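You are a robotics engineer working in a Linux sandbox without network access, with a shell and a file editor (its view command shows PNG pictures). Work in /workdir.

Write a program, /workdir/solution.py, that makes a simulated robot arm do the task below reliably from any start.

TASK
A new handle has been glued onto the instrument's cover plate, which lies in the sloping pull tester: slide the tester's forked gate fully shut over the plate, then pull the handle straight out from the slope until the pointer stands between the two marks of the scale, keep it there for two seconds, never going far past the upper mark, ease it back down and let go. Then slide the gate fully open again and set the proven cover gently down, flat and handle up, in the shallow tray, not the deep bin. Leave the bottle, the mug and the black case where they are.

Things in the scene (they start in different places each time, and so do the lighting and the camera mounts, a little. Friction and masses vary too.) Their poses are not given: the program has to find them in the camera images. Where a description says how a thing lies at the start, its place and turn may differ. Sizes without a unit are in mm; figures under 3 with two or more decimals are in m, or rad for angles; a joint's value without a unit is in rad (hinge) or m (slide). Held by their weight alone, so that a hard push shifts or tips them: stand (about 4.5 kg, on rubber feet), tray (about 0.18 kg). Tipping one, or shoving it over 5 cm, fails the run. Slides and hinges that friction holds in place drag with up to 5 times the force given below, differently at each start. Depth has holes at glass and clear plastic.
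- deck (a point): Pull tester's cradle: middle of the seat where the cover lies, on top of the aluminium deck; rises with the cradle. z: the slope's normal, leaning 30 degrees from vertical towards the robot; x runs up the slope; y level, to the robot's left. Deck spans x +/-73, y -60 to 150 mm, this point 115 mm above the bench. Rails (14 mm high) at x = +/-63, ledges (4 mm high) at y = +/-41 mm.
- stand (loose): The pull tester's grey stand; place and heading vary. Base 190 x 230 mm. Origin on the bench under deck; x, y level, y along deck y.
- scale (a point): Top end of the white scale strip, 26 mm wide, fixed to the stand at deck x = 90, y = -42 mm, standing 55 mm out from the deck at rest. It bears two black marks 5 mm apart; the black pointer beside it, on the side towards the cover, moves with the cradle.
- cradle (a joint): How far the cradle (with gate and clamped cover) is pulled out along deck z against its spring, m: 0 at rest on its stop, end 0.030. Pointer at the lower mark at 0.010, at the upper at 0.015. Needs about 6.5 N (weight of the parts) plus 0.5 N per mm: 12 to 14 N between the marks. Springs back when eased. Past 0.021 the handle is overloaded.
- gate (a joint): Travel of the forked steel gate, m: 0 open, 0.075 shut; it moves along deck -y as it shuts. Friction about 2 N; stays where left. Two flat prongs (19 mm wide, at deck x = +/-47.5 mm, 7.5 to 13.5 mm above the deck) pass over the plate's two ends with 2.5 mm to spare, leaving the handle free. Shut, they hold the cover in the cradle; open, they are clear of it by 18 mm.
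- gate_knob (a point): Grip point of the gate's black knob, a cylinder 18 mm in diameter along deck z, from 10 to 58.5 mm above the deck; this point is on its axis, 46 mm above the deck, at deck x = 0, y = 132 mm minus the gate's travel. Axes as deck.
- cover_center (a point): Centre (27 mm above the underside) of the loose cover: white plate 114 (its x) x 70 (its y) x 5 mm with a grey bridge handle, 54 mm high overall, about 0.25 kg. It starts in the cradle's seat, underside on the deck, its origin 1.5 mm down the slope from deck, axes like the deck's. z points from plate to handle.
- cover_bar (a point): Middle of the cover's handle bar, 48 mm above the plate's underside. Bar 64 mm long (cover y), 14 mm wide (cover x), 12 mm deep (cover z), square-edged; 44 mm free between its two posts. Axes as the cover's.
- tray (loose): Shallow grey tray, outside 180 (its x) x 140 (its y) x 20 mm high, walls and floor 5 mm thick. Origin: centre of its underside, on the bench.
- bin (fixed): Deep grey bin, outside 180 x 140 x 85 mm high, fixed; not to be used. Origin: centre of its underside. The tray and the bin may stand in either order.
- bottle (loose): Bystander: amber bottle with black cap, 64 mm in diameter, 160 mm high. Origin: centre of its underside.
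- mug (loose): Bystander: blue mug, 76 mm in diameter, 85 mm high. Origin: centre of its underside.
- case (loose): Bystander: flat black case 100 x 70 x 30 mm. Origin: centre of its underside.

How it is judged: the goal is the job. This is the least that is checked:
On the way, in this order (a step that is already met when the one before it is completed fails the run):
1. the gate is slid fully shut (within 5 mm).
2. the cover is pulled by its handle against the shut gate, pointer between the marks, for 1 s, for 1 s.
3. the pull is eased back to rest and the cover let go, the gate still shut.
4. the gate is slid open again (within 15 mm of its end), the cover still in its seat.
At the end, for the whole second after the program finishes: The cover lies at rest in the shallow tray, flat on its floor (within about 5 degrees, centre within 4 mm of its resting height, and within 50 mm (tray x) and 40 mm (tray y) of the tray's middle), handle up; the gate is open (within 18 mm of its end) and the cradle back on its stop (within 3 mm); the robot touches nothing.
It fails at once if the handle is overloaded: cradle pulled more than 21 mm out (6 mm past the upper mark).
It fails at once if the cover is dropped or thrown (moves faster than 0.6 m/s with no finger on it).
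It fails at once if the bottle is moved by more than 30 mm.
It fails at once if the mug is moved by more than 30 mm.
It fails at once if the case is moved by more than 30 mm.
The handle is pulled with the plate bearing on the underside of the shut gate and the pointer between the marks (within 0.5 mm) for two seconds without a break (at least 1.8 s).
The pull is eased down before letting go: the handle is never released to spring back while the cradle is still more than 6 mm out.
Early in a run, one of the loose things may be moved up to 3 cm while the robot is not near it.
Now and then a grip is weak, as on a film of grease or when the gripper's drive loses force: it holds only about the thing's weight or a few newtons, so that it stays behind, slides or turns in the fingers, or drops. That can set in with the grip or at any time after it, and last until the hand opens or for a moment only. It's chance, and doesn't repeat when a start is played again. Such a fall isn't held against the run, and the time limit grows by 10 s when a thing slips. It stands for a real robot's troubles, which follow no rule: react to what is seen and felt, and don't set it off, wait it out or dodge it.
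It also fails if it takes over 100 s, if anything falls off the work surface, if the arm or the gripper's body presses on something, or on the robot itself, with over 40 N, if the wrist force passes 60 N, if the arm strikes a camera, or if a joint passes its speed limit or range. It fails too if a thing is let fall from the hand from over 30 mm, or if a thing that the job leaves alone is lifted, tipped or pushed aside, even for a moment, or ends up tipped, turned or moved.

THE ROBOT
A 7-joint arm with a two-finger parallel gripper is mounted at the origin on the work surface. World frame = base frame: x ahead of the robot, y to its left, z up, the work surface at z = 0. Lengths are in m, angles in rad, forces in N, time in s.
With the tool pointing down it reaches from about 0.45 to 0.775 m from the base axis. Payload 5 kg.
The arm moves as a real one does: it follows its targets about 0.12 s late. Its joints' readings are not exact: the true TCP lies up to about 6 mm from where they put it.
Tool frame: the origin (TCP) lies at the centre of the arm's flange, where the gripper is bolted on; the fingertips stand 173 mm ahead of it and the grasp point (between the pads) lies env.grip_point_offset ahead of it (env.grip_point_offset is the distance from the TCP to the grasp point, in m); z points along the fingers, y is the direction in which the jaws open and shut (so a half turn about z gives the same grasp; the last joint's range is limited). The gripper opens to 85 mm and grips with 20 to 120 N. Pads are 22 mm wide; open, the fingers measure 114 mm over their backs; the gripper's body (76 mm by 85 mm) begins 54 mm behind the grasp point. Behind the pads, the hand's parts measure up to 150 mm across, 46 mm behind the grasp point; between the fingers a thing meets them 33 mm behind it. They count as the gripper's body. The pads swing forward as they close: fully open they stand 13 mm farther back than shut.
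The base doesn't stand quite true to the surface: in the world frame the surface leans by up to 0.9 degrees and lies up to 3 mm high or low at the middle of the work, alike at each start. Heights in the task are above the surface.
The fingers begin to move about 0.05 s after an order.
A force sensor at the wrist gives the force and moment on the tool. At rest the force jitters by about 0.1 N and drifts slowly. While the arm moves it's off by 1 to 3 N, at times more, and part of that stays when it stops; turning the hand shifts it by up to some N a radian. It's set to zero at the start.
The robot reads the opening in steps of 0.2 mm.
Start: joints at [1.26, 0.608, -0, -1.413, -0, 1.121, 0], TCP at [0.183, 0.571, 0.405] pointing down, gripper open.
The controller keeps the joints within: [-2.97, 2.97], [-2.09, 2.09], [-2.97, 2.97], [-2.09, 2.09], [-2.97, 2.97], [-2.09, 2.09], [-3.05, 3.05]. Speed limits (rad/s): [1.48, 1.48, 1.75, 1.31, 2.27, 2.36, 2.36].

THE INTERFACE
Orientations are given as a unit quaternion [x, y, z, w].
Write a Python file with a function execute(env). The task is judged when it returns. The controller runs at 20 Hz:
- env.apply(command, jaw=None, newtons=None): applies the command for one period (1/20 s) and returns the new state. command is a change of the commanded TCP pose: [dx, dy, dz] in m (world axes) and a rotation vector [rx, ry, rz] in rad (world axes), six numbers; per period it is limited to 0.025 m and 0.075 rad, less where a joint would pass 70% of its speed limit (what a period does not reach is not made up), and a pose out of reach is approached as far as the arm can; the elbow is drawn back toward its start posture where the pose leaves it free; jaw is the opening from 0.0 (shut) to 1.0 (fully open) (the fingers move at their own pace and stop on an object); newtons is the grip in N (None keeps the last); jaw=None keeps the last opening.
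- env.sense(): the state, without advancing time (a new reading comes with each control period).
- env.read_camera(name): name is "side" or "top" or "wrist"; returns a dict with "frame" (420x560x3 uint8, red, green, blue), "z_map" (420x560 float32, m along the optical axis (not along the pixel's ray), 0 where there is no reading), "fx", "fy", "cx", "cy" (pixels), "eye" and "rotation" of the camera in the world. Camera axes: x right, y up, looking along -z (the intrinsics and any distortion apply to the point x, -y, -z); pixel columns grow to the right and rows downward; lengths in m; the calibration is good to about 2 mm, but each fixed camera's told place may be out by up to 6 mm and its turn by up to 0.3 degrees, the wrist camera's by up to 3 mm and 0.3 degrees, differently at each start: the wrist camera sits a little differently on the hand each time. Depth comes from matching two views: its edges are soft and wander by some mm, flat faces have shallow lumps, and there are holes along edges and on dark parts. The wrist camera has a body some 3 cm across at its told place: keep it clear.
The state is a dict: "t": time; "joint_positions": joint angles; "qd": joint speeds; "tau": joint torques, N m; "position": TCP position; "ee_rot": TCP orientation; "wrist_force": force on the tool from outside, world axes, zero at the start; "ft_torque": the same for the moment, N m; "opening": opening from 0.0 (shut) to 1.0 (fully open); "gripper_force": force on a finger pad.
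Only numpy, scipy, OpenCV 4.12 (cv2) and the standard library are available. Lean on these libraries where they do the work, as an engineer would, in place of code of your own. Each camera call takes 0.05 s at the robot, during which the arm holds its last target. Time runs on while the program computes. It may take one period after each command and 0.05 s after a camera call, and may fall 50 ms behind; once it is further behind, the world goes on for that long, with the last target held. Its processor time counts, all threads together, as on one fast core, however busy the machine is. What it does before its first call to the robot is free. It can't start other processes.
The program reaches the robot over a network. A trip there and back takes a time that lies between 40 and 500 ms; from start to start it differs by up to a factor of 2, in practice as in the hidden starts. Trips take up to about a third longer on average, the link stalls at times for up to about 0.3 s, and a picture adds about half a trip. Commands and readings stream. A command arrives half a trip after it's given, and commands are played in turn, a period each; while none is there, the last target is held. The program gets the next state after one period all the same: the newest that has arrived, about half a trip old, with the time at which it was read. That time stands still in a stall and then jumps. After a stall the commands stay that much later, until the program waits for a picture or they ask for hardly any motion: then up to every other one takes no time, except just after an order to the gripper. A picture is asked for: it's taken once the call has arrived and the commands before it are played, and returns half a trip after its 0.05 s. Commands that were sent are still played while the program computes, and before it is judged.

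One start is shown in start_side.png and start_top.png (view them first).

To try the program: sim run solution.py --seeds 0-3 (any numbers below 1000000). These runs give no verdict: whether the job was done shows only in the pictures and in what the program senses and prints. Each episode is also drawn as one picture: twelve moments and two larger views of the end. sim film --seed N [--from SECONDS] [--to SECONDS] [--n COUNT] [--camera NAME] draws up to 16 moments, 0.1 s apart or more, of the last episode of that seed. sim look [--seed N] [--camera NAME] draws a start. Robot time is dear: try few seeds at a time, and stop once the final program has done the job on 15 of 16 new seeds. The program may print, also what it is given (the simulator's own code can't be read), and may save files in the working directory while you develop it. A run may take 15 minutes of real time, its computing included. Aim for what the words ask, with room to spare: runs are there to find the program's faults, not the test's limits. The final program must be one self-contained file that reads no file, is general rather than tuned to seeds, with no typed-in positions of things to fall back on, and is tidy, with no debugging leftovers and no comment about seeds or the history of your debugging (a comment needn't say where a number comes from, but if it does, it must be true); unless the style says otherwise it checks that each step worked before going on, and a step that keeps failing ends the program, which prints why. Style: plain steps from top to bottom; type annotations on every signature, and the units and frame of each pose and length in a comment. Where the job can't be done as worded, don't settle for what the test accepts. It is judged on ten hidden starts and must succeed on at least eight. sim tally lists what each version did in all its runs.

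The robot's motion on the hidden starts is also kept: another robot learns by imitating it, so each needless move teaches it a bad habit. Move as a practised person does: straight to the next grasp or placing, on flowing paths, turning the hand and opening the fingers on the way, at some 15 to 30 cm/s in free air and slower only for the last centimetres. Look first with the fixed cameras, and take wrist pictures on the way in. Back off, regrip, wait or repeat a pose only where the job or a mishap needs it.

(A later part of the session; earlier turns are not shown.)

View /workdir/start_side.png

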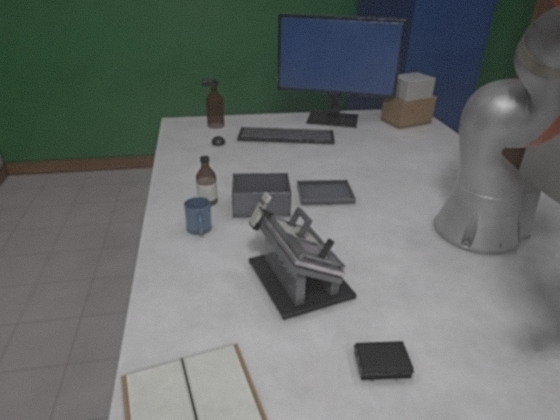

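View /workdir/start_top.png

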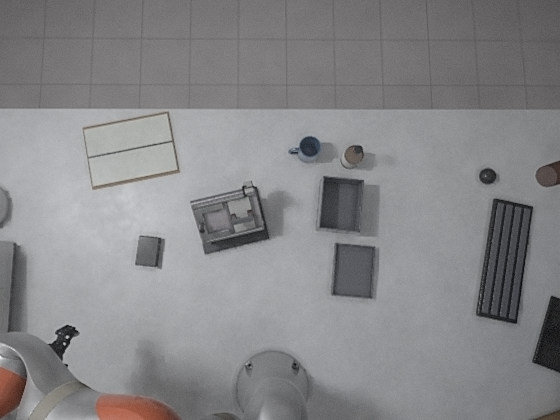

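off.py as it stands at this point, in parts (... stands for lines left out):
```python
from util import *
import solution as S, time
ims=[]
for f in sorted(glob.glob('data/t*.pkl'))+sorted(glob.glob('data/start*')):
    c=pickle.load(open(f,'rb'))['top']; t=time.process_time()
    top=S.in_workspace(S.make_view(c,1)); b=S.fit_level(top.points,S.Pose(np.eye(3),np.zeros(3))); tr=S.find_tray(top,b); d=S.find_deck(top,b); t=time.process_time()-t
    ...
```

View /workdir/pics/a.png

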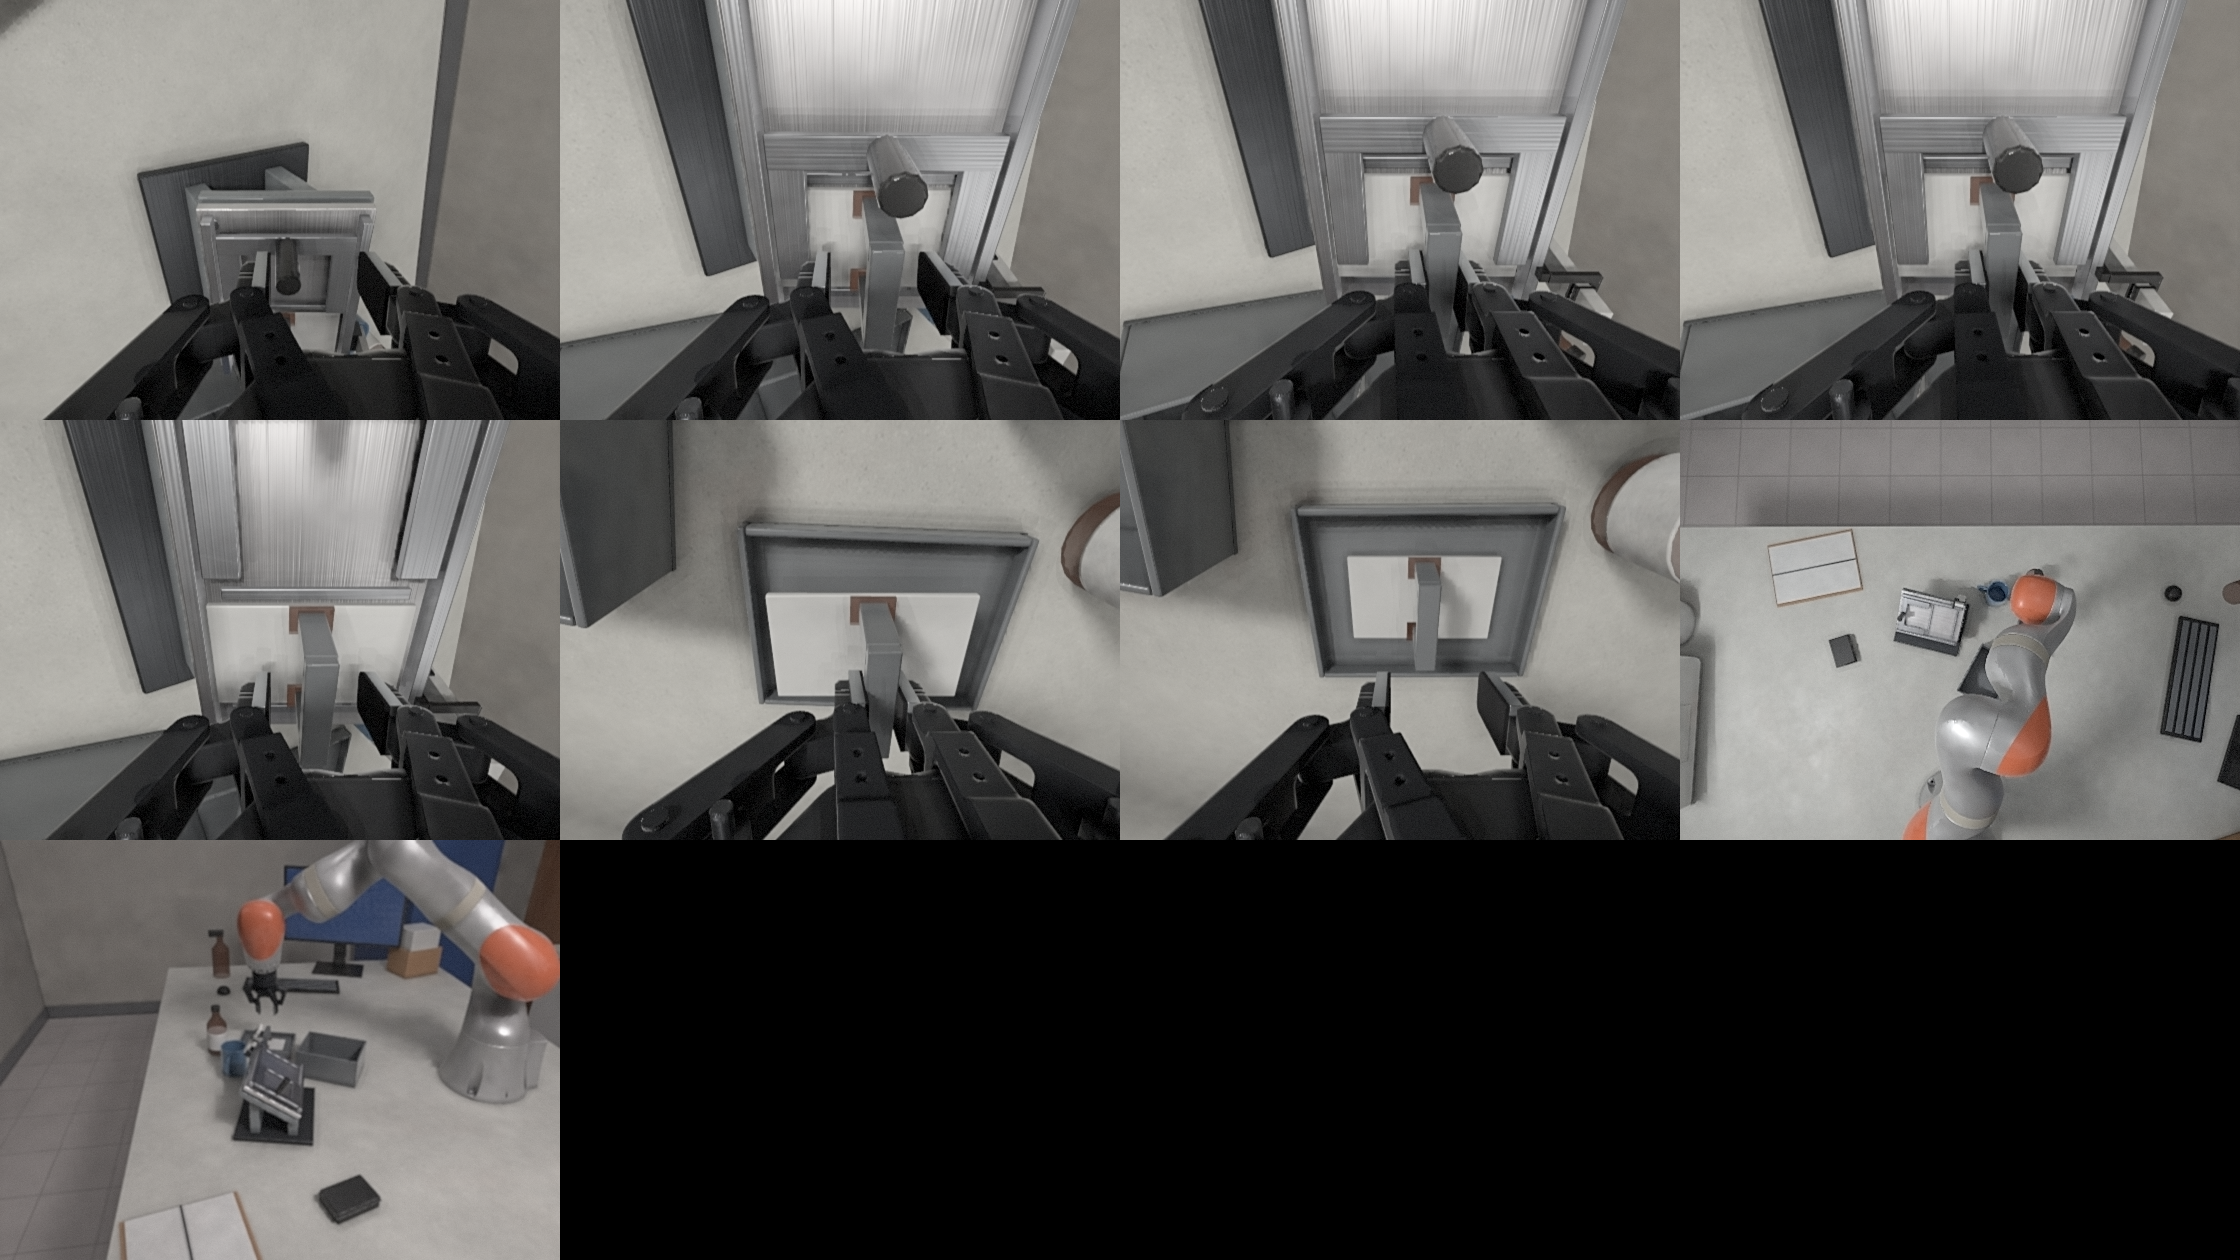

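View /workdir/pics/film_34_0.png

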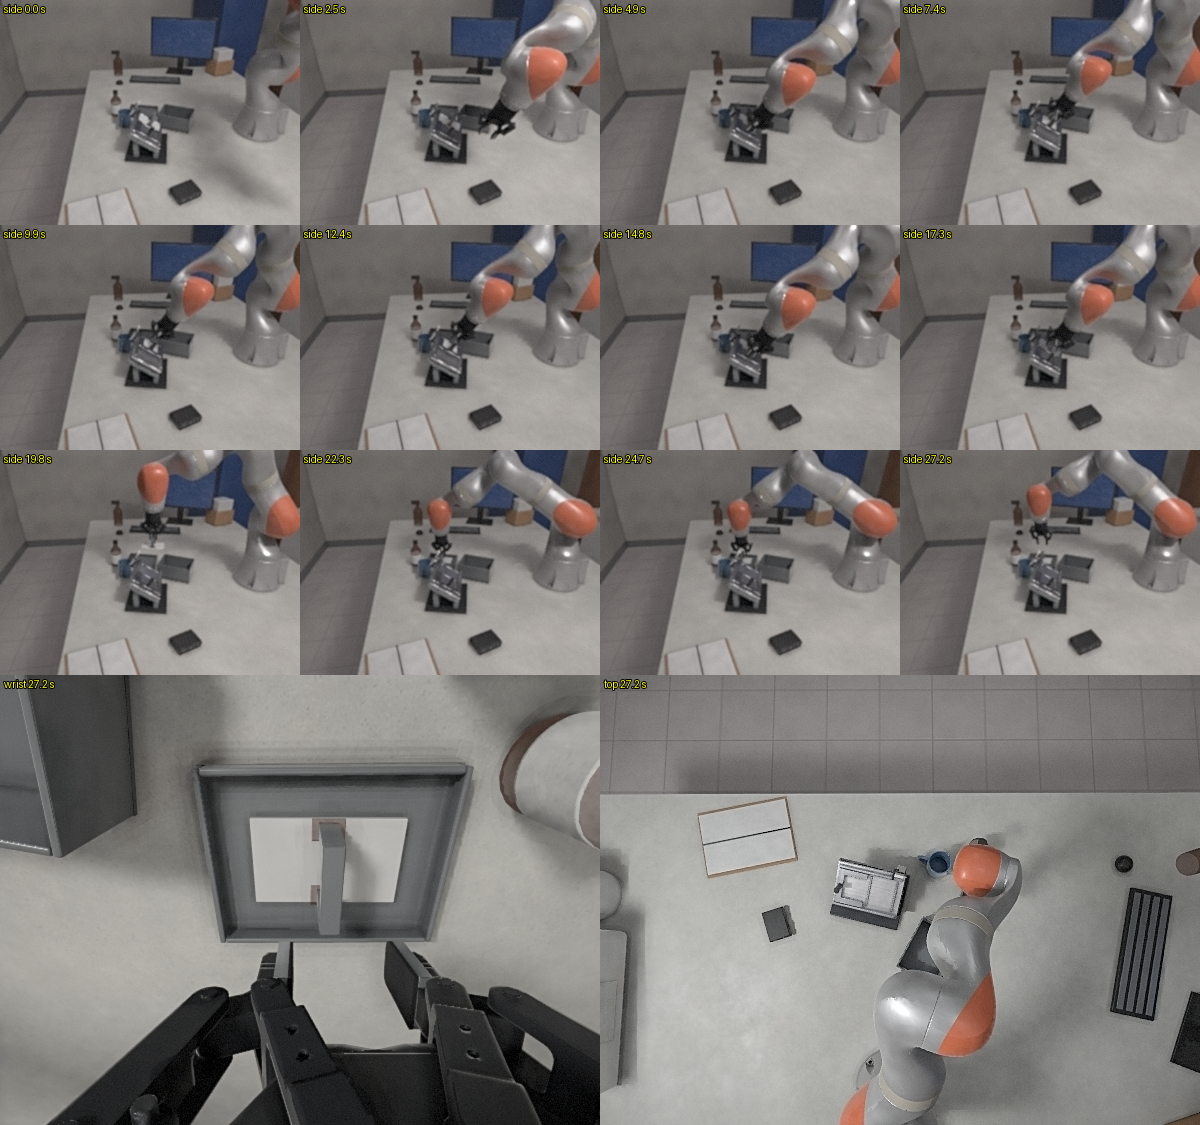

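```bash
cd /workdir; python3 - <<'E'
s=open('solution.py').read()
def rep(a,b):
    global s
    assert s.count(a)==1,a
    s=s.replace(a,b)
rep("HOLD_TIME = 2.2","HOLD_TIME = 2.0")
rep("PASSING_GAP = 0.044","ELBOW_RATE = 0.75  # rad/s, kept under the controller's limit\nTURN_RATE = 0.9  # rad/s of the hand\nPASSING_GAP = 0.044")
rep("FLANGE_TO_WRIST = 0.126","UPPER_ARM, FOREARM, FLANGE_TO_WRIST = 0.42, 0.40, 0.126")
rep("TRIES = 4\n","UP = np.array([0.0, 0.0, 1.0])\nTRIES = 4\n")
rep("from scipy.optimize","from scipy import ndimage\nfrom scipy.optimize")
rep("""    camera: Pose  # world frame
""","""    mount: Pose  # world frame: the camera, or for a wrist view the hand, as the picture was taken
""")
rep("view.grey[keep], view.camera)\n\n\ndef grid","view.grey[keep], view.mount)\n\n\ndef grid")
rep("""        points = thinned(points, 900 if rough else 2500)
""","""        points = thinned(points, 900 if rough else 2500)
        if not rough:
            gate = min(np.linspace(0, GATE_SHUT, 16),
                       key=lambda travel: np.abs(cradle_distance(points[:900], travel)).clip(0, 0.004).sum())
""")
a=s.index("def fit_cover"); 
s=s[:a]+'''def fit_cover(view: View, guess: Pose, doubts: tuple[float, ...]) -> Pose | None:
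    """Cover pose (world) fitted to a wrist view in passes of smaller error (m); None if it is not there."""
    cover = guess
    for doubt in doubts:
        points = cover.to_local(view.points)
        near = (np.abs(cover_distance(points)) < 3 * doubt) & (points[:, 2] > 0.003 - 3 * doubt)
        points = thinned(points[near], 1000)
        if len(points) < 150:
            return None

        def misfit(change: Array) -> Array:
            distance = cover_distance((points - BAR - change[:3]) @ turn(change[3:]) + BAR)
            return np.r_[distance, 0.3 * change[:3], 0.02 * change[3:]]

        fit = least_squares(misfit, np.zeros(6), loss="cauchy", f_scale=doubt / 2,
                            x_scale=[1, 1, 1, 20, 20, 20], ftol=1e-3, max_nfev=15)
        rot = turn(fit.x[3:])
        cover = cover * Pose(rot, BAR + fit.x[:3] - rot @ BAR)
    points = cover.to_local(view.points)
    points = points[np.all(np.abs(points[:, :2]) < PLATE_HALF - 0.003, axis=1) & (np.abs(points[:, 2] - 0.03) < 0.03)]
    fitting = points[np.abs(cover_distance(points)) < 0.002]
    on_plate, on_bar = np.sum(fitting[:, 2] < 0.007), np.sum(fitting[:, 2] > 0.052)
    print("cover fit", len(points), len(fitting), on_plate, on_bar, (guess.to_local(cover.pos) * 1e3).round(1), np.degrees(turn_between(guess.rot, cover.rot) @ cover.rot).round(1))  #DEV
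    matches = len(fitting) > 0.75 * len(points) and on_plate > 0.4 * len(points) and on_bar > 0.04 * len(points)
    return cover if matches else None


def search_cover(view: View, normals: list[Array]) -> Pose | None:
    """Pose (world) of a cover lying handle up anywhere in a wrist view, on a face with about one of
    these normals (world axes): its bar is a short narrow ridge high above its surroundings."""
    cell = 0.004
    for normal in normals:
        frame = Pose(shortest_turn(UP, normal), view.mount.pos)
        points = frame.to_local(view.points)
        points = points[np.all(np.abs(points) < [0.35, 0.35, 0.6], axis=1)]
        index = tuple(((points[:, :2] + 0.35) / cell).astype(int).T)
        height = np.full((176, 176), -1.0)
        np.maximum.at(height, index, points[:, 2])
        nearest_seen = ndimage.distance_transform_edt(height == -1, return_distances=False, return_indices=True)
        ridge = ndimage.white_tophat(height[tuple(nearest_seen)], size=11)
        labels, count = ndimage.label((ridge > 0.025) & (height > -1), np.ones((3, 3)))
        for label in range(1, count + 1):
            crest = points[(labels[index] == label) & (points[:, 2] > height[index] - 0.004)]
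            if len(crest) < 25:
                continue
            crest = crest[crest[:, 2] > np.percentile(crest[:, 2], 80) - 0.02]
            middle = np.median(crest, axis=0)
            along = np.linalg.svd(crest[:, :2] - middle[:2], full_matrices=False)[2][0]
            if 0.04 < np.ptp(crest[:, :2] @ along) < 0.09:
                axes = turn((0, 0, np.arctan2(-along[0], along[1])))
                cover = fit_cover(view, frame * Pose(axes, middle - 0.054 * UP), (0.006, 0.003, 0.001))
                if cover is not None:
                    return cover
    return None


# ---------------------------------------------------------------- moving

@dataclass(frozen=True)
class Leg:
    """One stroke of a path."""

    goal: Pose  # hand, world frame
    speed: float  # mean, m/s
    overlap: float = 0.0  # s by which it starts before the previous stroke ends


def trace(start: Pose, legs: list[Leg], period: float = PERIOD) -> list[Pose]:
    """Hand poses (world), one per period (s): bell-shaped strokes, added up where they overlap."""
    strokes, begin, end, previous = [], 0.0, 0.0, start
    for leg in legs:
        shift, swing = leg.goal.pos - previous.pos, turn_between(previous.rot, leg.goal.rot)
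        duration = max(size(shift) / leg.speed, size(swing) / 0.55, np.sqrt(size(shift) / 0.25), 0.1)
        begin = max(end - leg.overlap, end - duration, begin)
        strokes.append((begin, duration, shift, swing))
        end, previous = begin + duration, leg.goal
    poses = []
    for t in np.arange(1, np.ceil(end / period) + 1) * period:
        rot, pos = start.rot, start.pos
        for begin, duration, shift, swing in strokes:
            share = (1 - np.cos(np.pi * np.clip((t - begin) / duration, 0, 1))) / 2
            rot, pos = turn(share * swing) @ rot, pos + share * shift
        poses.append(Pose(rot, pos))
    return poses


def backed_off(hand: Pose, distance: float) -> Pose:
    """A hand pose (world) drawn back along its fingers by this distance (m)."""
    return hand.shifted(-distance * hand.rot[:, 2])


class Arm:
    """Streams hand poses to the robot and reads its senses."""

    def __init__(self, env: Any) -> None:
        self.env = env
        self.state = env.sense()
        self.target = self.pose()  # last commanded hand pose, world frame
        self.gap = STROKE  # last commanded opening, m
        self.newtons = 30.0
        self.tare = np.zeros(3)  # force reading that counts as zero, N, world axes
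        view = make_view(env.read_camera("wrist"), 1)
        self.hand_in_camera = view.mount.inverse() * self.target
        self.camera_error = pad_offset(self.target.to_local(view.points))  # m, hand frame

    def pose(self) -> Pose:
        """Last measured hand pose (world)."""
        rot = Rotation.from_quat(self.state["ee_rot"]).as_matrix()
        return Pose(rot, self.state["position"] + self.env.grip_point_offset * rot[:, 2])

    def force(self) -> Array:
        """Force on the hand (N, world axes)."""
        return self.state["wrist_force"] - self.tare

    def opening(self) -> float:
        """Measured gap between the pads (m)."""
        return self.state["opening"] * STROKE

    def is_empty(self) -> bool:
        """Whether the pads have closed past the width of knob and bar."""
        return self.opening() < 0.009

    def stretch(self, hand: Pose) -> float:
        """Distance (m) from shoulder to wrist centre at this hand pose (world)."""
        return size(backed_off(hand, self.env.grip_point_offset + FLANGE_TO_WRIST).pos - SHOULDER)

    def reaches(self, hands: list[Pose], margin: float = 0.0) -> bool:
        """Whether all these hand poses (world) are in reach, with a margin (m)."""
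        return all(REACH[0] + margin < self.stretch(hand) < REACH[1] - margin for hand in hands)

    def paced(self, legs: list[Leg]) -> list[Pose]:
        """The hand poses (world) of a path, slowed if the elbow or the wrist would have to hurry."""
        hands = [self.target] + trace(self.target, legs)
        stretch = np.array([self.stretch(hand) for hand in hands])
        elbow = np.arccos(np.clip((stretch ** 2 - UPPER_ARM ** 2 - FOREARM ** 2) / (2 * UPPER_ARM * FOREARM), -1, 1))
        swing = max(size(turn_between(a.rot, b.rot)) for a, b in zip(hands, hands[1:]))
        haste = max(np.abs(np.diff(elbow)).max() / ELBOW_RATE, swing / TURN_RATE) / PERIOD
        return trace(self.target, legs, PERIOD / haste) if haste > 1 else hands[1:]

    def step(self, hand: Pose) -> None:
        """Command this hand pose (world) for one period."""
        shift = hand.pos - self.target.pos - self.env.grip_point_offset * (hand.rot - self.target.rot)[:, 2]
        self.state = self.env.apply(np.r_[shift, turn_between(self.target.rot, hand.rot)],
                                    jaw=self.gap / STROKE, newtons=self.newtons)
        self.target = hand

    def move(self, legs: list[Leg], stop: Callable[[], bool] = lambda: False) -> bool:
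        """Follow a path; False if it was broken off, with a short run-out, because `stop` came true."""
        hands = self.paced(legs)
        for index, hand in enumerate(hands):
            self.step(hand)
            if stop():
                if size(hands[max(index - 1, 0)].pos - hand.pos) > 0.003:
                    ahead = hands[min(index + 2, len(hands) - 1)]
                    for share in (0.4, 0.7, 0.9, 1.0):
                        self.step(Pose(turn(share * turn_between(hand.rot, ahead.rot)) @ hand.rot,
                                       hand.pos + share * (ahead.pos - hand.pos)))
                return False
        return True

    def wait(self, done: Callable[[], bool], limit: float) -> bool:
        """Hold still until `done` comes true; False if it does not within the limit (s)."""
        for _ in range(round(limit / PERIOD)):
            if done():
                return True
            self.step(self.target)
        return done()

    def catch_up(self) -> None:
        """Give the arm the time by which it follows its target."""
        self.wait(lambda: False, 0.1)

    def confirm_arrival(self) -> None:
        """After a move in free air: if the arm fell short of its target, go on from where it is."""
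        self.state = self.env.sense()
        if not self.wait(lambda: size(self.pose().pos - self.target.pos) < 0.0015, 1.0):
            print("RESYNC", self.pose().pos - self.target.pos)  #DEV
            self.target = self.pose()

    def grip(self, width: float, newtons: float) -> bool:
        """Close on a thing of this width (m); False if the pads do not find it."""
        self.gap, self.newtons = 0.0, newtons
        free = self.state["wrist_force"]
        for _ in range(round(1.5 / PERIOD)):
            self.step(self.target)
            if self.state["gripper_force"] > 0.6 * newtons or self.is_empty():
                break
            if self.opening() > width + 0.008:
                free = self.state["wrist_force"]
        self.tare = free
        print("grip", round(self.opening() * 1e3, 1), round(self.state["gripper_force"], 1), (self.force() @ self.target.rot).round(1))  #DEV
        return abs(self.opening() - width) < 0.005

    def release(self) -> None:
        """Open the jaws and wait until the pads are off the thing."""
        self.gap = PASSING_GAP
        if not self.wait(lambda: self.opening() > 0.022, 2.5):
            raise Failure("the gripper does not open")

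    def look(self) -> View:
        """A wrist view without the gripper's own parts, corrected for the camera's mounting error."""
        view = make_view(self.env.read_camera("wrist"), 2)
        self.state = self.env.sense()
        hand = view.mount * self.hand_in_camera
        points = view.points - hand.rot @ self.camera_error
        x, y, z = hand.to_local(points).T
        between_pads = (np.abs(y) < self.opening() / 2 - 0.002) & (z > -0.02)
        keep = (z > 0.024) | (x > 0.018) & (z > -0.02) | (x > 0.045) | between_pads
        return View(points[keep], view.grey[keep], hand)


# ---------------------------------------------------------------- planning

def hand_axes(lean: float, tilt: float = 0.0, twist: float = 0.0) -> Array:
    """Hand axes in the deck or cover frame: jaws along x and fingers along -z, then leaned towards +y
    about the jaw axis, tilted towards +x about y, and twisted about z (all in degrees)."""
    upright = np.array([[0.0, 1, 0], [1, 0, 0], [0, 0, -1]])
    return Rotation.from_euler("xyz", [-lean, tilt, twist], degrees=True).as_matrix() @ upright


def knob_grasp(lean: float, twist: float) -> Pose:
    """Hand pose on the knob, from its grip point (deck axes; angles in degrees). A twisted hand stands
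    back a little, so that its fingertips clear the handle when the gate is shut."""
    back = 0.006 * turn((0, 0, np.radians(twist)))[:, 1] if twist else np.zeros(3)
    return Pose(hand_axes(lean, 0, twist), back + 0.002 * UP)


# Grasps in order of preference. Square to the slope, the wrist is near the base and its own singular
# pose, so the hand leans about the jaw axis, which keeps the pads flat on the bar. Where even that
# would fold the elbow too far, the round knob is taken from the side and the bar across its corners.
LEANS = (15, 20, 25, 30, 35)
FLAT_GRASPS = [(knob_grasp(lean, 0), Pose(hand_axes(lean), BAR)) for lean in LEANS]
SIDE_KNOB_GRASPS = [knob_grasp(lean, twist) for lean, twist in ((25, -30), (30, -35), (35, -40), (40, -45))]
CORNER_BAR_GRASP = Pose(hand_axes(15, 35), BAR)


def bar_width(grasp: Pose) -> float:
    """The bar's width (m) between the pads of a hand at this pose (cover frame)."""
    return float(np.abs(grasp.rot[:, 1]) @ [BAR_WIDTH, 0, BAR_DEPTH])


def choose_grasps(arm: Arm, tester: Tester) -> tuple[Pose, Pose]:
    """The first grasps in reach for the knob (from its grip point) and for the bar (cover frame)."""
    normal = tester.deck.rot[:, 2]
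    for on_knob, on_bar in FLAT_GRASPS + [(grasp, CORNER_BAR_GRASP) for grasp in SIDE_KNOB_GRASPS]:
        hands = [tester.knob(0.0) * on_knob, tester.knob(GATE_SHUT) * on_knob, tester.cover() * on_bar]
        if arm.reaches(hands + [hands[2].shifted(0.035 * normal)], 0.003):
            print("grasps", np.degrees(np.arccos(-on_knob.rot[2, 2])).round(), "CORNER" if on_bar is CORNER_BAR_GRASP else "")  #DEV
            return on_knob, on_bar
    raise Failure("the tester is out of the arm's reach")


def list_obstacles(top: View, bench: Pose, tester: Tester) -> Array:
    """Points (m, world) on top of the tester and of all else that stands higher than the tray."""
    points = top.points[bench.to_local(top.points)[:, 2] > 0.04]
    points = points[np.any(np.abs(tester.deck.to_local(points)[:, :2] - [0, 0.045]) > 0.15, axis=1)
                    | (np.hypot(*(points - tester.knob(GATE_SHUT).pos)[:, :2].T) > 0.19)]
    points = points[np.argsort(-points[:, 2])]
    points = points[np.unique(np.round(points[:, :2] / 0.015), axis=0, return_index=True)[1]]
    # Only the cap of the bottle has depth, and it may have been moved since: widen all that is as tall.
    tall = points[bench.to_local(points)[:, 2] > 0.12]
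    widened = [tall + 0.045 * turn((0, 0, angle))[:, 0] for angle in np.arange(6) * np.pi / 3]
    deck = list(product(np.linspace(-0.073, 0.073, 8), np.linspace(-0.06, 0.15, 11), [0.014]))
    scale = list(product([0.086, 0.098], [-0.055, -0.029], [0.02, 0.055]))
    return np.vstack([points, *widened, tester.deck.to_parent(np.array(deck + scale + [KNOB_OPEN + 0.013 * UP]))])


def clearance(frames: list[Pose], balls: Array, obstacles: Array) -> float:
    """Least distance (m) from balls (x, y, z, radius), carried by each of the frames (world),
    to the columns under the obstacle points (m, world)."""
    least = np.inf
    for frame in frames:
        offset = frame.to_parent(balls[:, :3])[:, None] - obstacles
        offset[..., 2] = np.maximum(offset[..., 2], 0)
        least = min(least, np.min(np.sqrt(np.einsum("ijk,ijk->ij", offset, offset).min(axis=1)) - balls[:, 3]))
    return float(least)


def rank_rests(arm: Arm, cover: Pose, grasp: Pose, tray: Pose, obstacles: Array) -> list[Pose]:
    """Resting poses (world) in the tray for the cover (world) held with this grasp (cover frame),
    best first: room for the hand, little turning, and square in the tray's middle."""
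    ranked = []
    for half_turn, (skew, side) in product((0, np.pi), ((0, 0), (0, -0.014), (0.3, 0), (-0.3, 0))):
        rest = tray * Pose(turn((0, 0, half_turn + skew)), np.array([0, side * np.cos(half_turn), TRAY_WALL]))
        hand = rest * grasp
        if arm.reaches([hand, hand.shifted(0.06 * UP)], 0.003):
            shortfall = max(0.0, 0.025 - clearance([hand], HAND_BALLS, obstacles))
            swing = size(turn_between(cover.rot, rest.rot))
            ranked.append((swing + 150 * shortfall + 1.2 * abs(skew) + 10 * abs(side), rest))
    return [rest for _, rest in sorted(ranked, key=lambda item: item[0])]


def plan_carry(arm: Arm, cover: Pose, grasp: Pose, tray: Pose, obstacles: Array) -> list[Leg]:
    """The lowest clear path that lifts the cover (world), held with this grasp (cover frame),
    straight off its support, levels it and brings it to just above the tray (world)."""
    start, normal = cover * grasp, cover.rot[:, 2]
    level = shortest_turn(normal, UP) @ start.rot
    for rest in rank_rests(arm, cover, grasp, tray, obstacles)[:4]:
        goal = rest * grasp
        for height, out in product((0.12, 0.16, 0.20, 0.24), (0.06, 0.035)):
            lifted, over = start.shifted(out * normal), goal.shifted(height * UP)
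            risen = Pose(level, np.r_[lifted.pos[:2], max(over.pos[2], lifted.pos[2])])
            legs = [Leg(lifted, 0.08), Leg(risen, 0.15, 6 * out + 0.1), Leg(over, 0.18, 0.6),
                    Leg(goal.shifted(HOVER * UP), 0.13, 0.5)]
            hands = trace(start, legs, 0.15)
            away = [hand for hand in hands if size((hand.pos - lifted.pos)[:2]) > 0.035]
            if (arm.reaches(hands) and clearance([hand * grasp.inverse() for hand in away], COVER_BALLS, obstacles) > 0.02
                    and clearance(away, HAND_BALLS, obstacles) > 0.008):
                print("carry", height, out, np.degrees(turn_between(tray.rot, rest.rot))[2].round(), tray.to_local(rest.pos).round(3), round(clearance(away, HAND_BALLS, obstacles), 3))  #DEV
                return legs
    raise Failure("there is no clear path to the tray")


def choose_regrasp(arm: Arm, cover: Pose, obstacles: Array) -> tuple[Pose, Pose]:
    """For a cover (world) that has slipped: its pose with the half turn that suits the hand, and a grasp (cover frame)."""
    options = []
    for half_turn, grasp in product((0, np.pi), [Pose(hand_axes(lean), BAR) for lean in (0, *LEANS)] + [CORNER_BAR_GRASP]):
        turned = cover * Pose(turn((0, 0, half_turn)), np.zeros(3))
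        hand = turned * grasp
        room = clearance([hand], HAND_BALLS[1:], obstacles)
        if room > 0 and arm.reaches([hand, backed_off(hand, STANDOFF), hand.shifted(0.035 * cover.rot[:, 2])], 0.003):
            cost = size(turn_between(arm.target.rot, hand.rot)) + 100 * max(0.0, 0.015 - room) + (grasp is CORNER_BAR_GRASP)
            options.append((cost, turned, grasp))
    if not options:
        raise Failure("the cover has fallen where the hand cannot take it")
    return min(options, key=lambda option: option[0])[1:]


# ---------------------------------------------------------------- the job

class Job:
    """The steps of the job, and what has been seen so far."""

    def __init__(self, env: Any) -> None:
        self.top = in_workspace(make_view(env.read_camera("top"), 1))
        self.bench = fit_level(self.top.points, Pose(np.eye(3), np.zeros(3)))
        self.tray = find_tray(self.top, self.bench)
        self.tester = Tester(find_deck(self.top, self.bench), 0.005, np.array([-0.0015, 0.0, 0.0]))
        self.arm = Arm(env)
        self.on_knob, self.on_bar = choose_grasps(self.arm, self.tester)

    def normal(self) -> Array:
        """The slope's normal (world axes)."""
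        return self.tester.deck.rot[:, 2]

    def at_knob(self, gate: float) -> Pose:
        """Hand pose (world) on the knob at this gate travel (m)."""
        return self.tester.knob(gate) * self.on_knob

    def at_bar(self) -> Pose:
        """Hand pose (world) on the seated cover's bar."""
        return self.tester.cover() * self.on_bar

    def reach_for(self, goal: Pose) -> None:
        """Take the open hand to a pose (world) on knob or bar. If it is already in line, they pass
        between the fingers; otherwise it comes in along its fingers, first drawing back if it is low."""
        here = self.arm.target
        if size(turn_between(here.rot, goal.rot)) < 0.06 and abs(goal.to_local(here.pos)[1]) < 0.012:
            if size(goal.pos - here.pos) > 0.0003:
                self.arm.move([Leg(goal, 0.15)])
            return
        legs = [Leg(backed_off(here, STANDOFF), 0.12)] if self.tester.deck.to_local(here.pos)[2] < 0.08 else []
        self.arm.move(legs + [Leg(backed_off(goal, STANDOFF), 0.18, 0.2), Leg(goal, 0.10, 0.2)])

    def look_again(self) -> None:
        """Measure the tester, its gate and the cover's place anew from where the hand is."""
        self.tester = fit_tester(self.arm.look(), self.tester, (0.001,))
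        self.arm.confirm_arrival()

    def approach_tester(self) -> None:
        """Go to just above the knob, and measure the tester from there."""
        self.arm.gap = PASSING_GAP
        above = self.at_knob(0.0).shifted(self.tester.deck.rot @ [0, 0.025, 0.065])
        self.arm.move([Leg(above, 0.2)])
        self.tester = fit_tester(self.arm.look(), self.tester, (0.016, 0.008, 0.004, 0.001))
        self.arm.confirm_arrival()
        self.on_knob, self.on_bar = choose_grasps(self.arm, self.tester)

    def drag_knob(self, goal: float) -> bool:
        """Drag the gripped knob lightly against the stop at this travel (m); False if it slips out.
        Across the slide the hand's target follows the measured hand, so that the guides are not loaded."""
        arm, start = self.arm, self.arm.target
        along = self.tester.deck.rot[:, 1]
        end = self.at_knob(goal + np.copysign(0.001, goal - self.tester.gate))
        drift = np.zeros(3)
        for hand in trace(start, [Leg(end, 0.06)]) + [end] * 2:
            pushed = arm.pose().pos - start.pos
            drift += 0.4 * ((pushed - along * (pushed @ along)).clip(-0.003, 0.003) - drift)
            arm.step(hand.shifted(drift))
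            if arm.is_empty():
                return False
            if size(arm.force()) > 40:
                raise Failure("the gate is jammed")
        return True

    def slide_gate(self, goal: float) -> None:
        """Slide the gate to this travel (m), and check it from the bar, where the next step begins."""
        arm = self.arm
        for attempt in range(TRIES):
            self.reach_for(self.at_knob(self.tester.gate))
            dragged = arm.grip(KNOB_WIDTH, 25 + 15 * attempt) and self.drag_knob(goal)
            arm.release()
            if dragged:
                self.reach_for(self.at_bar())
            self.look_again()
            if abs(self.tester.gate - goal) < 0.0025:
                return
            print(f"The gate stands at {self.tester.gate * 1000:.0f} mm: taking the knob again.")
        raise Failure("the gate does not slide to its end")

    def cradle_travel(self) -> float:
        """How far (m) the cradle, and with it the pointer, stands out from its rest, by the wrist camera."""
        rest, view = self.tester, self.arm.look()
        points = rest.deck.to_local(view.points)
        bare_deck = (np.abs(points[:, 0]) < 0.05) & (np.abs(points[:, 1] - 0.105) < 0.03) & (np.abs(points[:, 2]) < 0.04)
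        rough = np.median(points[bare_deck, 2])
        guess = Tester(rest.deck.shifted(rough * self.normal()), rest.gate, rest.seat + min(rough, GATE_SLACK) * UP)
        seen = fit_tester(view, guess, (0.001,))
        print("cradle", round(rough * 1e3, 1), round(rest.deck.to_local(seen.knob(GATE_SHUT).pos)[2] * 1e3 - 46, 1), (self.arm.force() @ rest.deck.rot).round(1))  #DEV
        return float((seen.knob(GATE_SHUT).pos - rest.knob(GATE_SHUT).pos) @ self.normal())

    def pull_to_marks(self) -> float:
        """Pull the gripped handle until the pointer is between the marks or the grip slips;
        returns the cradle's travel (m)."""
        arm, travel, pulled = self.arm, -GATE_SLACK, 0.0
        for _ in range(3):
            pulled += MID_MARK - travel
            arm.move([Leg(arm.target.shifted((MID_MARK - travel) * self.normal()), 0.014)],
                     lambda: -arm.force() @ self.normal() > 22)
            arm.catch_up()
            travel = self.cradle_travel()
            if abs(travel - MID_MARK) < MARK_TOLERANCE or pulled - GATE_SLACK - travel > 0.004:
                break
        return travel

    def hold_steady(self) -> bool:
        """Hold still for the test's time; False if the pull changes, as it does when the pointer moves."""
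        arm = self.arm
        begin, pull = arm.state["t"], arm.force() @ self.normal()
        arm.wait(lambda: arm.state["t"] > begin + HOLD_TIME or abs(arm.force() @ self.normal() - pull) > 1.5, 5.0)
        return arm.state["t"] > begin + HOLD_TIME and self.cradle_travel() > LOWER_MARK

    def pull_handle(self) -> None:
        """Prove the handle: pull it to the marks, hold it, ease it back down and let go."""
        arm = self.arm
        for attempt in range(TRIES):
            self.reach_for(self.at_bar())
            proven = False
            if arm.grip(bar_width(self.on_bar), 25 + 10 * attempt):
                travel = self.pull_to_marks()
                if abs(travel - MID_MARK) < MARK_TOLERANCE:
                    proven, travel = self.hold_steady()
                if travel > 0.001:
                    arm.move([Leg(arm.target.shifted(-(travel + GATE_SLACK / 2) * self.normal()), 0.014)],
                             lambda: arm.force() @ self.normal() > 5)
                    arm.catch_up()
            arm.release()
            if proven:
                return
            print("The handle slipped in the fingers: taking it again.")
        raise Failure("the handle cannot be held between the marks")

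    def set_down(self, grasp: Pose, obstacles: Array) -> Pose:
        """From above the tray, measure the tray and the cover in the hand (nominally at `grasp`,
        cover frame) and lower the cover until it touches; returns where it should now lie (world)."""
        arm = self.arm
        view = arm.look()
        self.tray = find_tray(view, self.bench, self.tray)
        self.tray = self.tray.shifted(floor_offset(view, self.tray) * UP)
        flat_grasp = Pose(shortest_turn(grasp.rot[:, 1], np.array([1.0, 0, 0])) @ grasp.rot, grasp.pos)
        nominal = min(grasp, flat_grasp, key=lambda option: abs(bar_width(option) - 0.001 - arm.opening()))
        cover = fit_cover(view, view.mount * nominal.inverse(), (0.006, 0.002, 0.001))
        doubt = 0.0005 if cover is not None else 0.02  # m, of the plate's height
        cover = cover if cover is not None else view.mount * nominal.inverse()
        grasp = cover.inverse() * view.mount
        arm.confirm_arrival()
        rests = [rest for rest in rank_rests(arm, cover, grasp, self.tray, obstacles) if rest.rot[:, 0] @ cover.rot[:, 0] > 0]
        if not rests:
            raise Failure("the tray is out of the arm's reach")
        goal = rests[0] * grasp
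        arm.tare = arm.state["wrist_force"]
        legs = [Leg(goal.shifted((doubt + 0.003) * UP), 0.07), Leg(goal.shifted(doubt * UP), 0.007, 0.2)]
        if arm.move(legs, lambda: arm.force()[2] > 8 or arm.is_empty()):
            creep = 0.0012 + doubt / 10  # m/s
            for _ in range(round((2 * doubt + 0.002) / creep / PERIOD)):
                arm.step(arm.target.shifted(-creep * PERIOD * UP))
                if arm.force()[2] > 3 or arm.is_empty():
                    break
        print("down", arm.force().round(1), ((arm.target.pos - goal.pos) * 1e3).round(1))  #DEV
        return rests[0]

    def find_fallen_cover(self, lost_at: Array) -> Pose:
        """Look down from above the place (m, world) where the cover left the hand; returns its pose (world)."""
        arm = self.arm
        axes = shortest_turn(arm.target.rot[:, 2], -UP) @ arm.target.rot
        for height in (0.26, 0.36):
            above = Pose(axes, np.r_[lost_at[:2], height] - 0.06 * axes[:, 0])
            arm.move([Leg(arm.target.shifted(max(0.0, 0.24 - arm.target.pos[2]) * UP), 0.15), Leg(above, 0.18, 0.4)])
            cover = search_cover(arm.look(), [UP, self.normal()])
            arm.confirm_arrival()
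            if cover is not None:
                return cover
        raise Failure("the cover has fallen and is not to be seen handle up")

    def lies_in_tray(self, cover: Pose) -> bool:
        """Whether a cover at this pose (world) lies flat on the tray's floor."""
        local = self.tray.inverse() * cover
        return bool(local.rot[2, 2] > np.cos(np.radians(3)) and np.all(np.abs(local.pos[:2]) < [0.045, 0.036]))

    def lay_cover_in_tray(self) -> None:
        """Lift the cover out of its seat and set it down in the tray, picking it up again if it slips."""
        arm, cover, grasp = self.arm, self.tester.cover(), self.on_bar
        obstacles = list_obstacles(self.top, self.bench, self.tester)
        for _ in range(TRIES):
            legs = plan_carry(arm, cover, grasp, self.tray, obstacles)
            self.reach_for(cover * grasp)
            seen = None
            if arm.grip(bar_width(grasp), 50) and arm.move(legs, arm.is_empty):
                cover = self.set_down(grasp, obstacles)
                arm.release()
                arm.move([Leg(arm.target.shifted(0.07 * UP), 0.14)])
                seen = fit_cover(arm.look(), cover, (0.003, 0.001))
                lost_at = cover.pos
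            else:
                lost_at = self.lost_at
                arm.release()
            if seen is None:
                print("The cover slipped from the fingers: looking for it.")
                seen = self.find_fallen_cover(lost_at)
            if self.lies_in_tray(seen):
                return
            cover, grasp = choose_regrasp(arm, seen, obstacles)
        raise Failure("the cover keeps slipping from the fingers")


def execute(env: Any) -> None:
    try:
        job = Job(env)
        job.approach_tester()
        job.slide_gate(GATE_SHUT)
        job.pull_handle()
        job.slide_gate(0.0)
        job.lay_cover_in_tray()
        print("Done: the handle held, and the cover lies in the tray.")
    except Failure as failure:
        print(f"Stopped: {failure}.")
'''
rep('''    def hold_steady(self) -> bool:
        """Hold still for the test's time; False if the pull changes, as it does when the pointer moves."""
        arm = self.arm
        begin, pull = arm.state["t"], arm.force() @ self.normal()
        arm.wait(lambda: arm.state["t"] > begin + HOLD_TIME or abs(arm.force() @ self.normal() - pull) > 1.5, 5.0)
        return arm.state["t"] > begin + HOLD_TIME and self.cradle_travel() > LOWER_MARK
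''','''    def hold_steady(self) -> bool:
        """Hold still for the test's time; False if the pull changes, as it does when the pointer moves."""
        arm = self.arm
        begin, pull = arm.state["t"], arm.force() @ self.normal()
        arm.wait(lambda: arm.state["t"] > begin + HOLD_TIME or abs(arm.force() @ self.normal() - pull) > 2, 5.0)
        return arm.state["t"] > begin + HOLD_TIME and pull < -6
''')
rep('''                    proven, travel = self.hold_steady()
''','''                    steady = self.hold_steady()
                    travel = self.cradle_travel()
                    proven = steady and LOWER_MARK < travel < UPPER_MARK
''')
rep("lost_at = self.lost_at","lost_at = arm.pose().pos")
rep("HOLD_TIME = 2.0","MARK_TOLERANCE = 0.0012\nHOLD_TIME = 2.0")
rep("BAR_WIDTH = 0.014","BAR_WIDTH, BAR_DEPTH = 0.014, 0.012")
rep("TRAY_WALL = 0.005","TRAY_WALL = 0.005\nHOVER = 0.045  # of the cover above the tray's floor, for the last look")
rep("# Balls that","STANDOFF = 0.05  # from a grasp back along the fingers\n# Balls that")
rep('''def size(vector''','''def shortest_turn(start: Array, end: Array) -> Array:
    """The smallest rotation, as a matrix, that takes one direction to another."""
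    return Rotation.align_vectors([end], [start])[0].as_matrix()


def size(vector''')
rep('''    def knob(self, gate: float) -> Array:
        """The knob's grip point (m, world) at this gate travel (m)."""
        return self.deck.to_parent(KNOB_OPEN - [0, gate, 0])
''','''    def knob(self, gate: float) -> Pose:
        """The knob's grip point (world, axes as the deck's) at this gate travel (m)."""
        return self.deck * Pose(np.eye(3), KNOB_OPEN - [0, gate, 0])
''')
rep('''def block_distance''','''def floor_offset(view: View, tray: Pose) -> float:
    """How much higher (m) the tray's floor is seen than a tray at this pose (world) would have it."""
    points = tray.to_local(view.points)
    floor = np.all(np.abs(points[:, :2]) < TRAY_HALF - 0.015, axis=1) & (points[:, 2] < 0.022)
    if floor.sum() < 100:
        raise Failure("the tray's floor is not to be seen")
    return float(np.median(points[floor, 2])) - TRAY_WALL


def pad_offset(points: Array) -> Array:
    """How far (m, hand frame) the fully open pads are seen from their true place, in points (m, hand frame)
    from the wrist camera: the error of its mount."""
    x, y, z = points.T
    on_pads = (z > -0.023) & (z < 0)
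    inner = [np.median(y[on_pads & (np.abs(x) < 0.007) & (np.abs(y - side) < 0.006)])
             for side in (-STROKE / 2, STROKE / 2)]
    edge = np.median(x[on_pads & (np.abs(x - 0.011) < 0.005) & (np.abs(y - inner[1] - 0.004) < 0.002)])
    return np.nan_to_num([edge - 0.011, np.mean(inner), 0.0])


def block_distance''')
open('solution.py','w').write(s)
E
sed -i "s/pics\[2:\]/pics[2:]/" show.py
cat > off2.py <<'E'
from util import *
import solution as S, time
class Env: grip_point_offset=.1547
arm=S.Arm.__new__(S.Arm); arm.env=Env()
st=pickle.load(open(sorted(glob.glob('data/start*'))[0],'rb'))['s']; arm.state=st; home=arm.pose()
for f in sorted(glob.glob('data/t*.pkl'))+sorted(glob.glob('data/start*')):
    c=pickle.load(open(f,'rb'))['top']
    top=S.in_workspace(S.make_view(c,1)); b=S.fit_level(top.points,S.Pose(np.eye(3),np.zeros(3))); S.print=lambda *a:None; tr=S.find_tray(top,b); d=S.find_deck(top,b)
    S.print=lambda *a:print(*a,end=' | '); print(f[5:14],end=' ')
    T=S.Tester(d.shifted(d.rot@[-.004,0,.005]),0,np.zeros(3))
    try:
        k,g=S.choose_grasps(arm,T); ob=S.list_obstacles(top,b,T); t=time.process_time(); legs=S.plan_carry(arm,T.cover(),g,tr,ob); t=time.process_time()-t
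        arm.target=T.cover()*g; n=len(arm.paced(legs))
        ab=(T.knob(0)*k).shifted(d.rot@[0,.025,.065]); arm.target=home; h=arm.paced([S.Leg(ab,.2)])
        print(len(ob),round(t,2),'T',n/20,'appr',len(h)/20,round(min(map(arm.stretch,h)),3),round(min(arm.stretch(S.backed_off(x,.05)) for x in(T.knob(0)*k,T.knob(.075)*k,T.cover()*g)),3))
    except S.Failure as e: print(e)
E
OPENBLAS_NUM_THREADS=1 python3 off2.py
```

```text
t10.pkl grasps 15.0  | carry 0.12 0.06 0.0 [-0.     0.     0.005] 0.072 | 262 0.02 T 1.9 appr 2.75 0.488 0.422
t11.pkl grasps 25.0  | carry 0.24 0.06 -17.0 [-0.     0.     0.005] 0.015 | 318 0.07 T 3.55 appr 2.6 0.516 0.435
t12.pkl grasps 35.0  | carry 0.24 0.06 -17.0 [-0.     0.     0.005] 0.058 | 302 0.08 T 3.2 appr 2.3 0.539 0.45
t13.pkl grasps 15.0  | carry 0.12 0.06 0.0 [-0.     0.     0.005] 0.064 | 315 0.02 T 2.35 appr 2.85 0.533 0.482
t14.pkl grasps 15.0  | carry 0.2 0.06 0.0 [0.    0.    0.005] 0.077 | 310 0.07 T 2.95 appr 1.85 0.5 0.423
t15.pkl grasps 15.0  | carry 0.16 0.06 0.0 [ 0.    -0.     0.005] 0.058 | 274 0.03 T 2.45 appr 2.35 0.55 0.45
t16.pkl grasps 15.0  | carry 0.24 0.06 0.0 [ 0.    -0.     0.005] 0.086 | 277 0.07 T 3.05 appr 1.75 0.557 0.452
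t17.pkl grasps 15.0  | carry 0.16 0.06 0.0 [-0.     0.     0.005] 0.052 | 317 0.04 T 2.85 appr 2.2 0.523 0.437
t18.pkl grasps 15.0  | carry 0.16 0.06 0.0 [ 0.    -0.     0.005] 0.061 | 349 0.04 T 2.65 appr 3.05 0.578 0.539
t19.pkl grasps 15.0  | carry 0.16 0.06 0.0 [-0.     0.     0.005] 0.053 | 288 0.04 T 3.0 appr 2.1 0.622 0.537
t20.pkl grasps 15.0  | carry 0.16 0.06 0.0 [-0.     0.     0.005] 0.057 | 267 0.06 T 4.4 appr 2.3 0.566 0.486
t21.pkl grasps 15.0  | carry 0.12 0.06 0.0 [0.    0.    0.005] 0.057 | 267 0.03 T 3.95 appr 2.7 0.586 0.518
t22.pkl grasps 30.0 CORNER | carry 0.12 0.06 0.0 [ 0.    -0.     0.005] 0.033 | 296 0.02 T 2.0 appr 2.4 0.458 0.44
t23.pkl grasps 20.0  | carry 0.16 0.06 0.0 [-0.    -0.     0.005] 0.054 | 327 0.03 T 2.25 appr 2.55 0.524 0.435
t24.pkl grasps 15.0  | carry 0.12 0.06 0.0 [-0.     0.     0.005] 0.056 | 337 0.03 T 4.0 appr 2.0 0.522 0.431
t25.pkl grasps 35.0 CORNER | carry 0.12 0.06 0.0 [0.    0.    0.005] 0.022 | 302 0.02 T 3.15 appr 2.5 0.456 0.441
t26.pkl grasps 15.0  | carry 0.12 0.06 0.0 [-0.    -0.     0.005] 0.06 | 343 0.02 T 2.3 appr 2.3 0.569 0.505
t27.pkl grasps 20.0  | carry 0.16 0.06 0.0 [0.    0.    0.005] 0.045 | 358 0.05 T 3.5 appr 1.85 0.551 0.447
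t28.pkl grasps 15.0  | carry 0.2 0.06 0.0 [-0.     0.     0.005] 0.073 | 313 0.06 T 2.95 appr 2.6 0.549 0.463
t29.pkl grasps 15.0  | carry 0.2 0.06 0.0 [ 0.    -0.     0.005] 0.073 | 300 0.06 T 2.9 appr 2.0 0.607 0.507
t30.pkl grasps 25.0 CORNER | carry 0.16 0.06 0.0 [-0.    -0.     0.005] 0.026 | 298 0.04 T 3.35 appr 2.4 0.482 0.46
t31.pkl grasps 35.0  | carry 0.24 0.06 0.0 [ 0.    -0.014  0.005] 0.059 | 333 0.07 T 3.35 appr 2.3 0.517 0.441
t32.pkl grasps 15.0  | carry 0.12 0.06 0.0 [ 0.    -0.     0.005] 0.053 | 303 0.03 T 3.7 appr 2.4 0.565 0.487
t33.pkl grasps 15.0  | carry 0.16 0.06 0.0 [-0.    -0.     0.005] 0.06 | 290 0.04 T 2.4 appr 2.3 0.593 0.505
start_179 grasps 15.0  | carry 0.24 0.06 0.0 [0.    0.    0.005] 0.045 | 293 0.09 T 3.7 appr 2.8 0.564 0.493
start_179 grasps 15.0  | carry 0.16 0.06 0.0 [-0.     0.     0.005] 0.056 | 243 0.05 T 3.25 appr 2.4 0.568 0.478
start_179 grasps 25.0 CORNER | carry 0.24 0.06 0.0 [-0.     0.     0.005] 0.069 | 286 0.08 T 3.45 appr 1.75 0.492 0.46
start_179 grasps 15.0  | carry 0.12 0.06 0.0 [0.    0.    0.005] 0.059 | 306 0.03 T 3.45 appr 2.65 0.482 0.431
start_179 grasps 20.0  | carry 0.16 0.06 0.0 [-0.     0.     0.005] 0.05 | 278 0.06 T 3.9 appr 2.3 0.53 0.441
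start_179 grasps 15.0  | carry 0.16 0.06 0.0 [-0.    -0.     0.005] 0.064 | 283 0.04 T 2.6 appr 2.8 0.545 0.479
```

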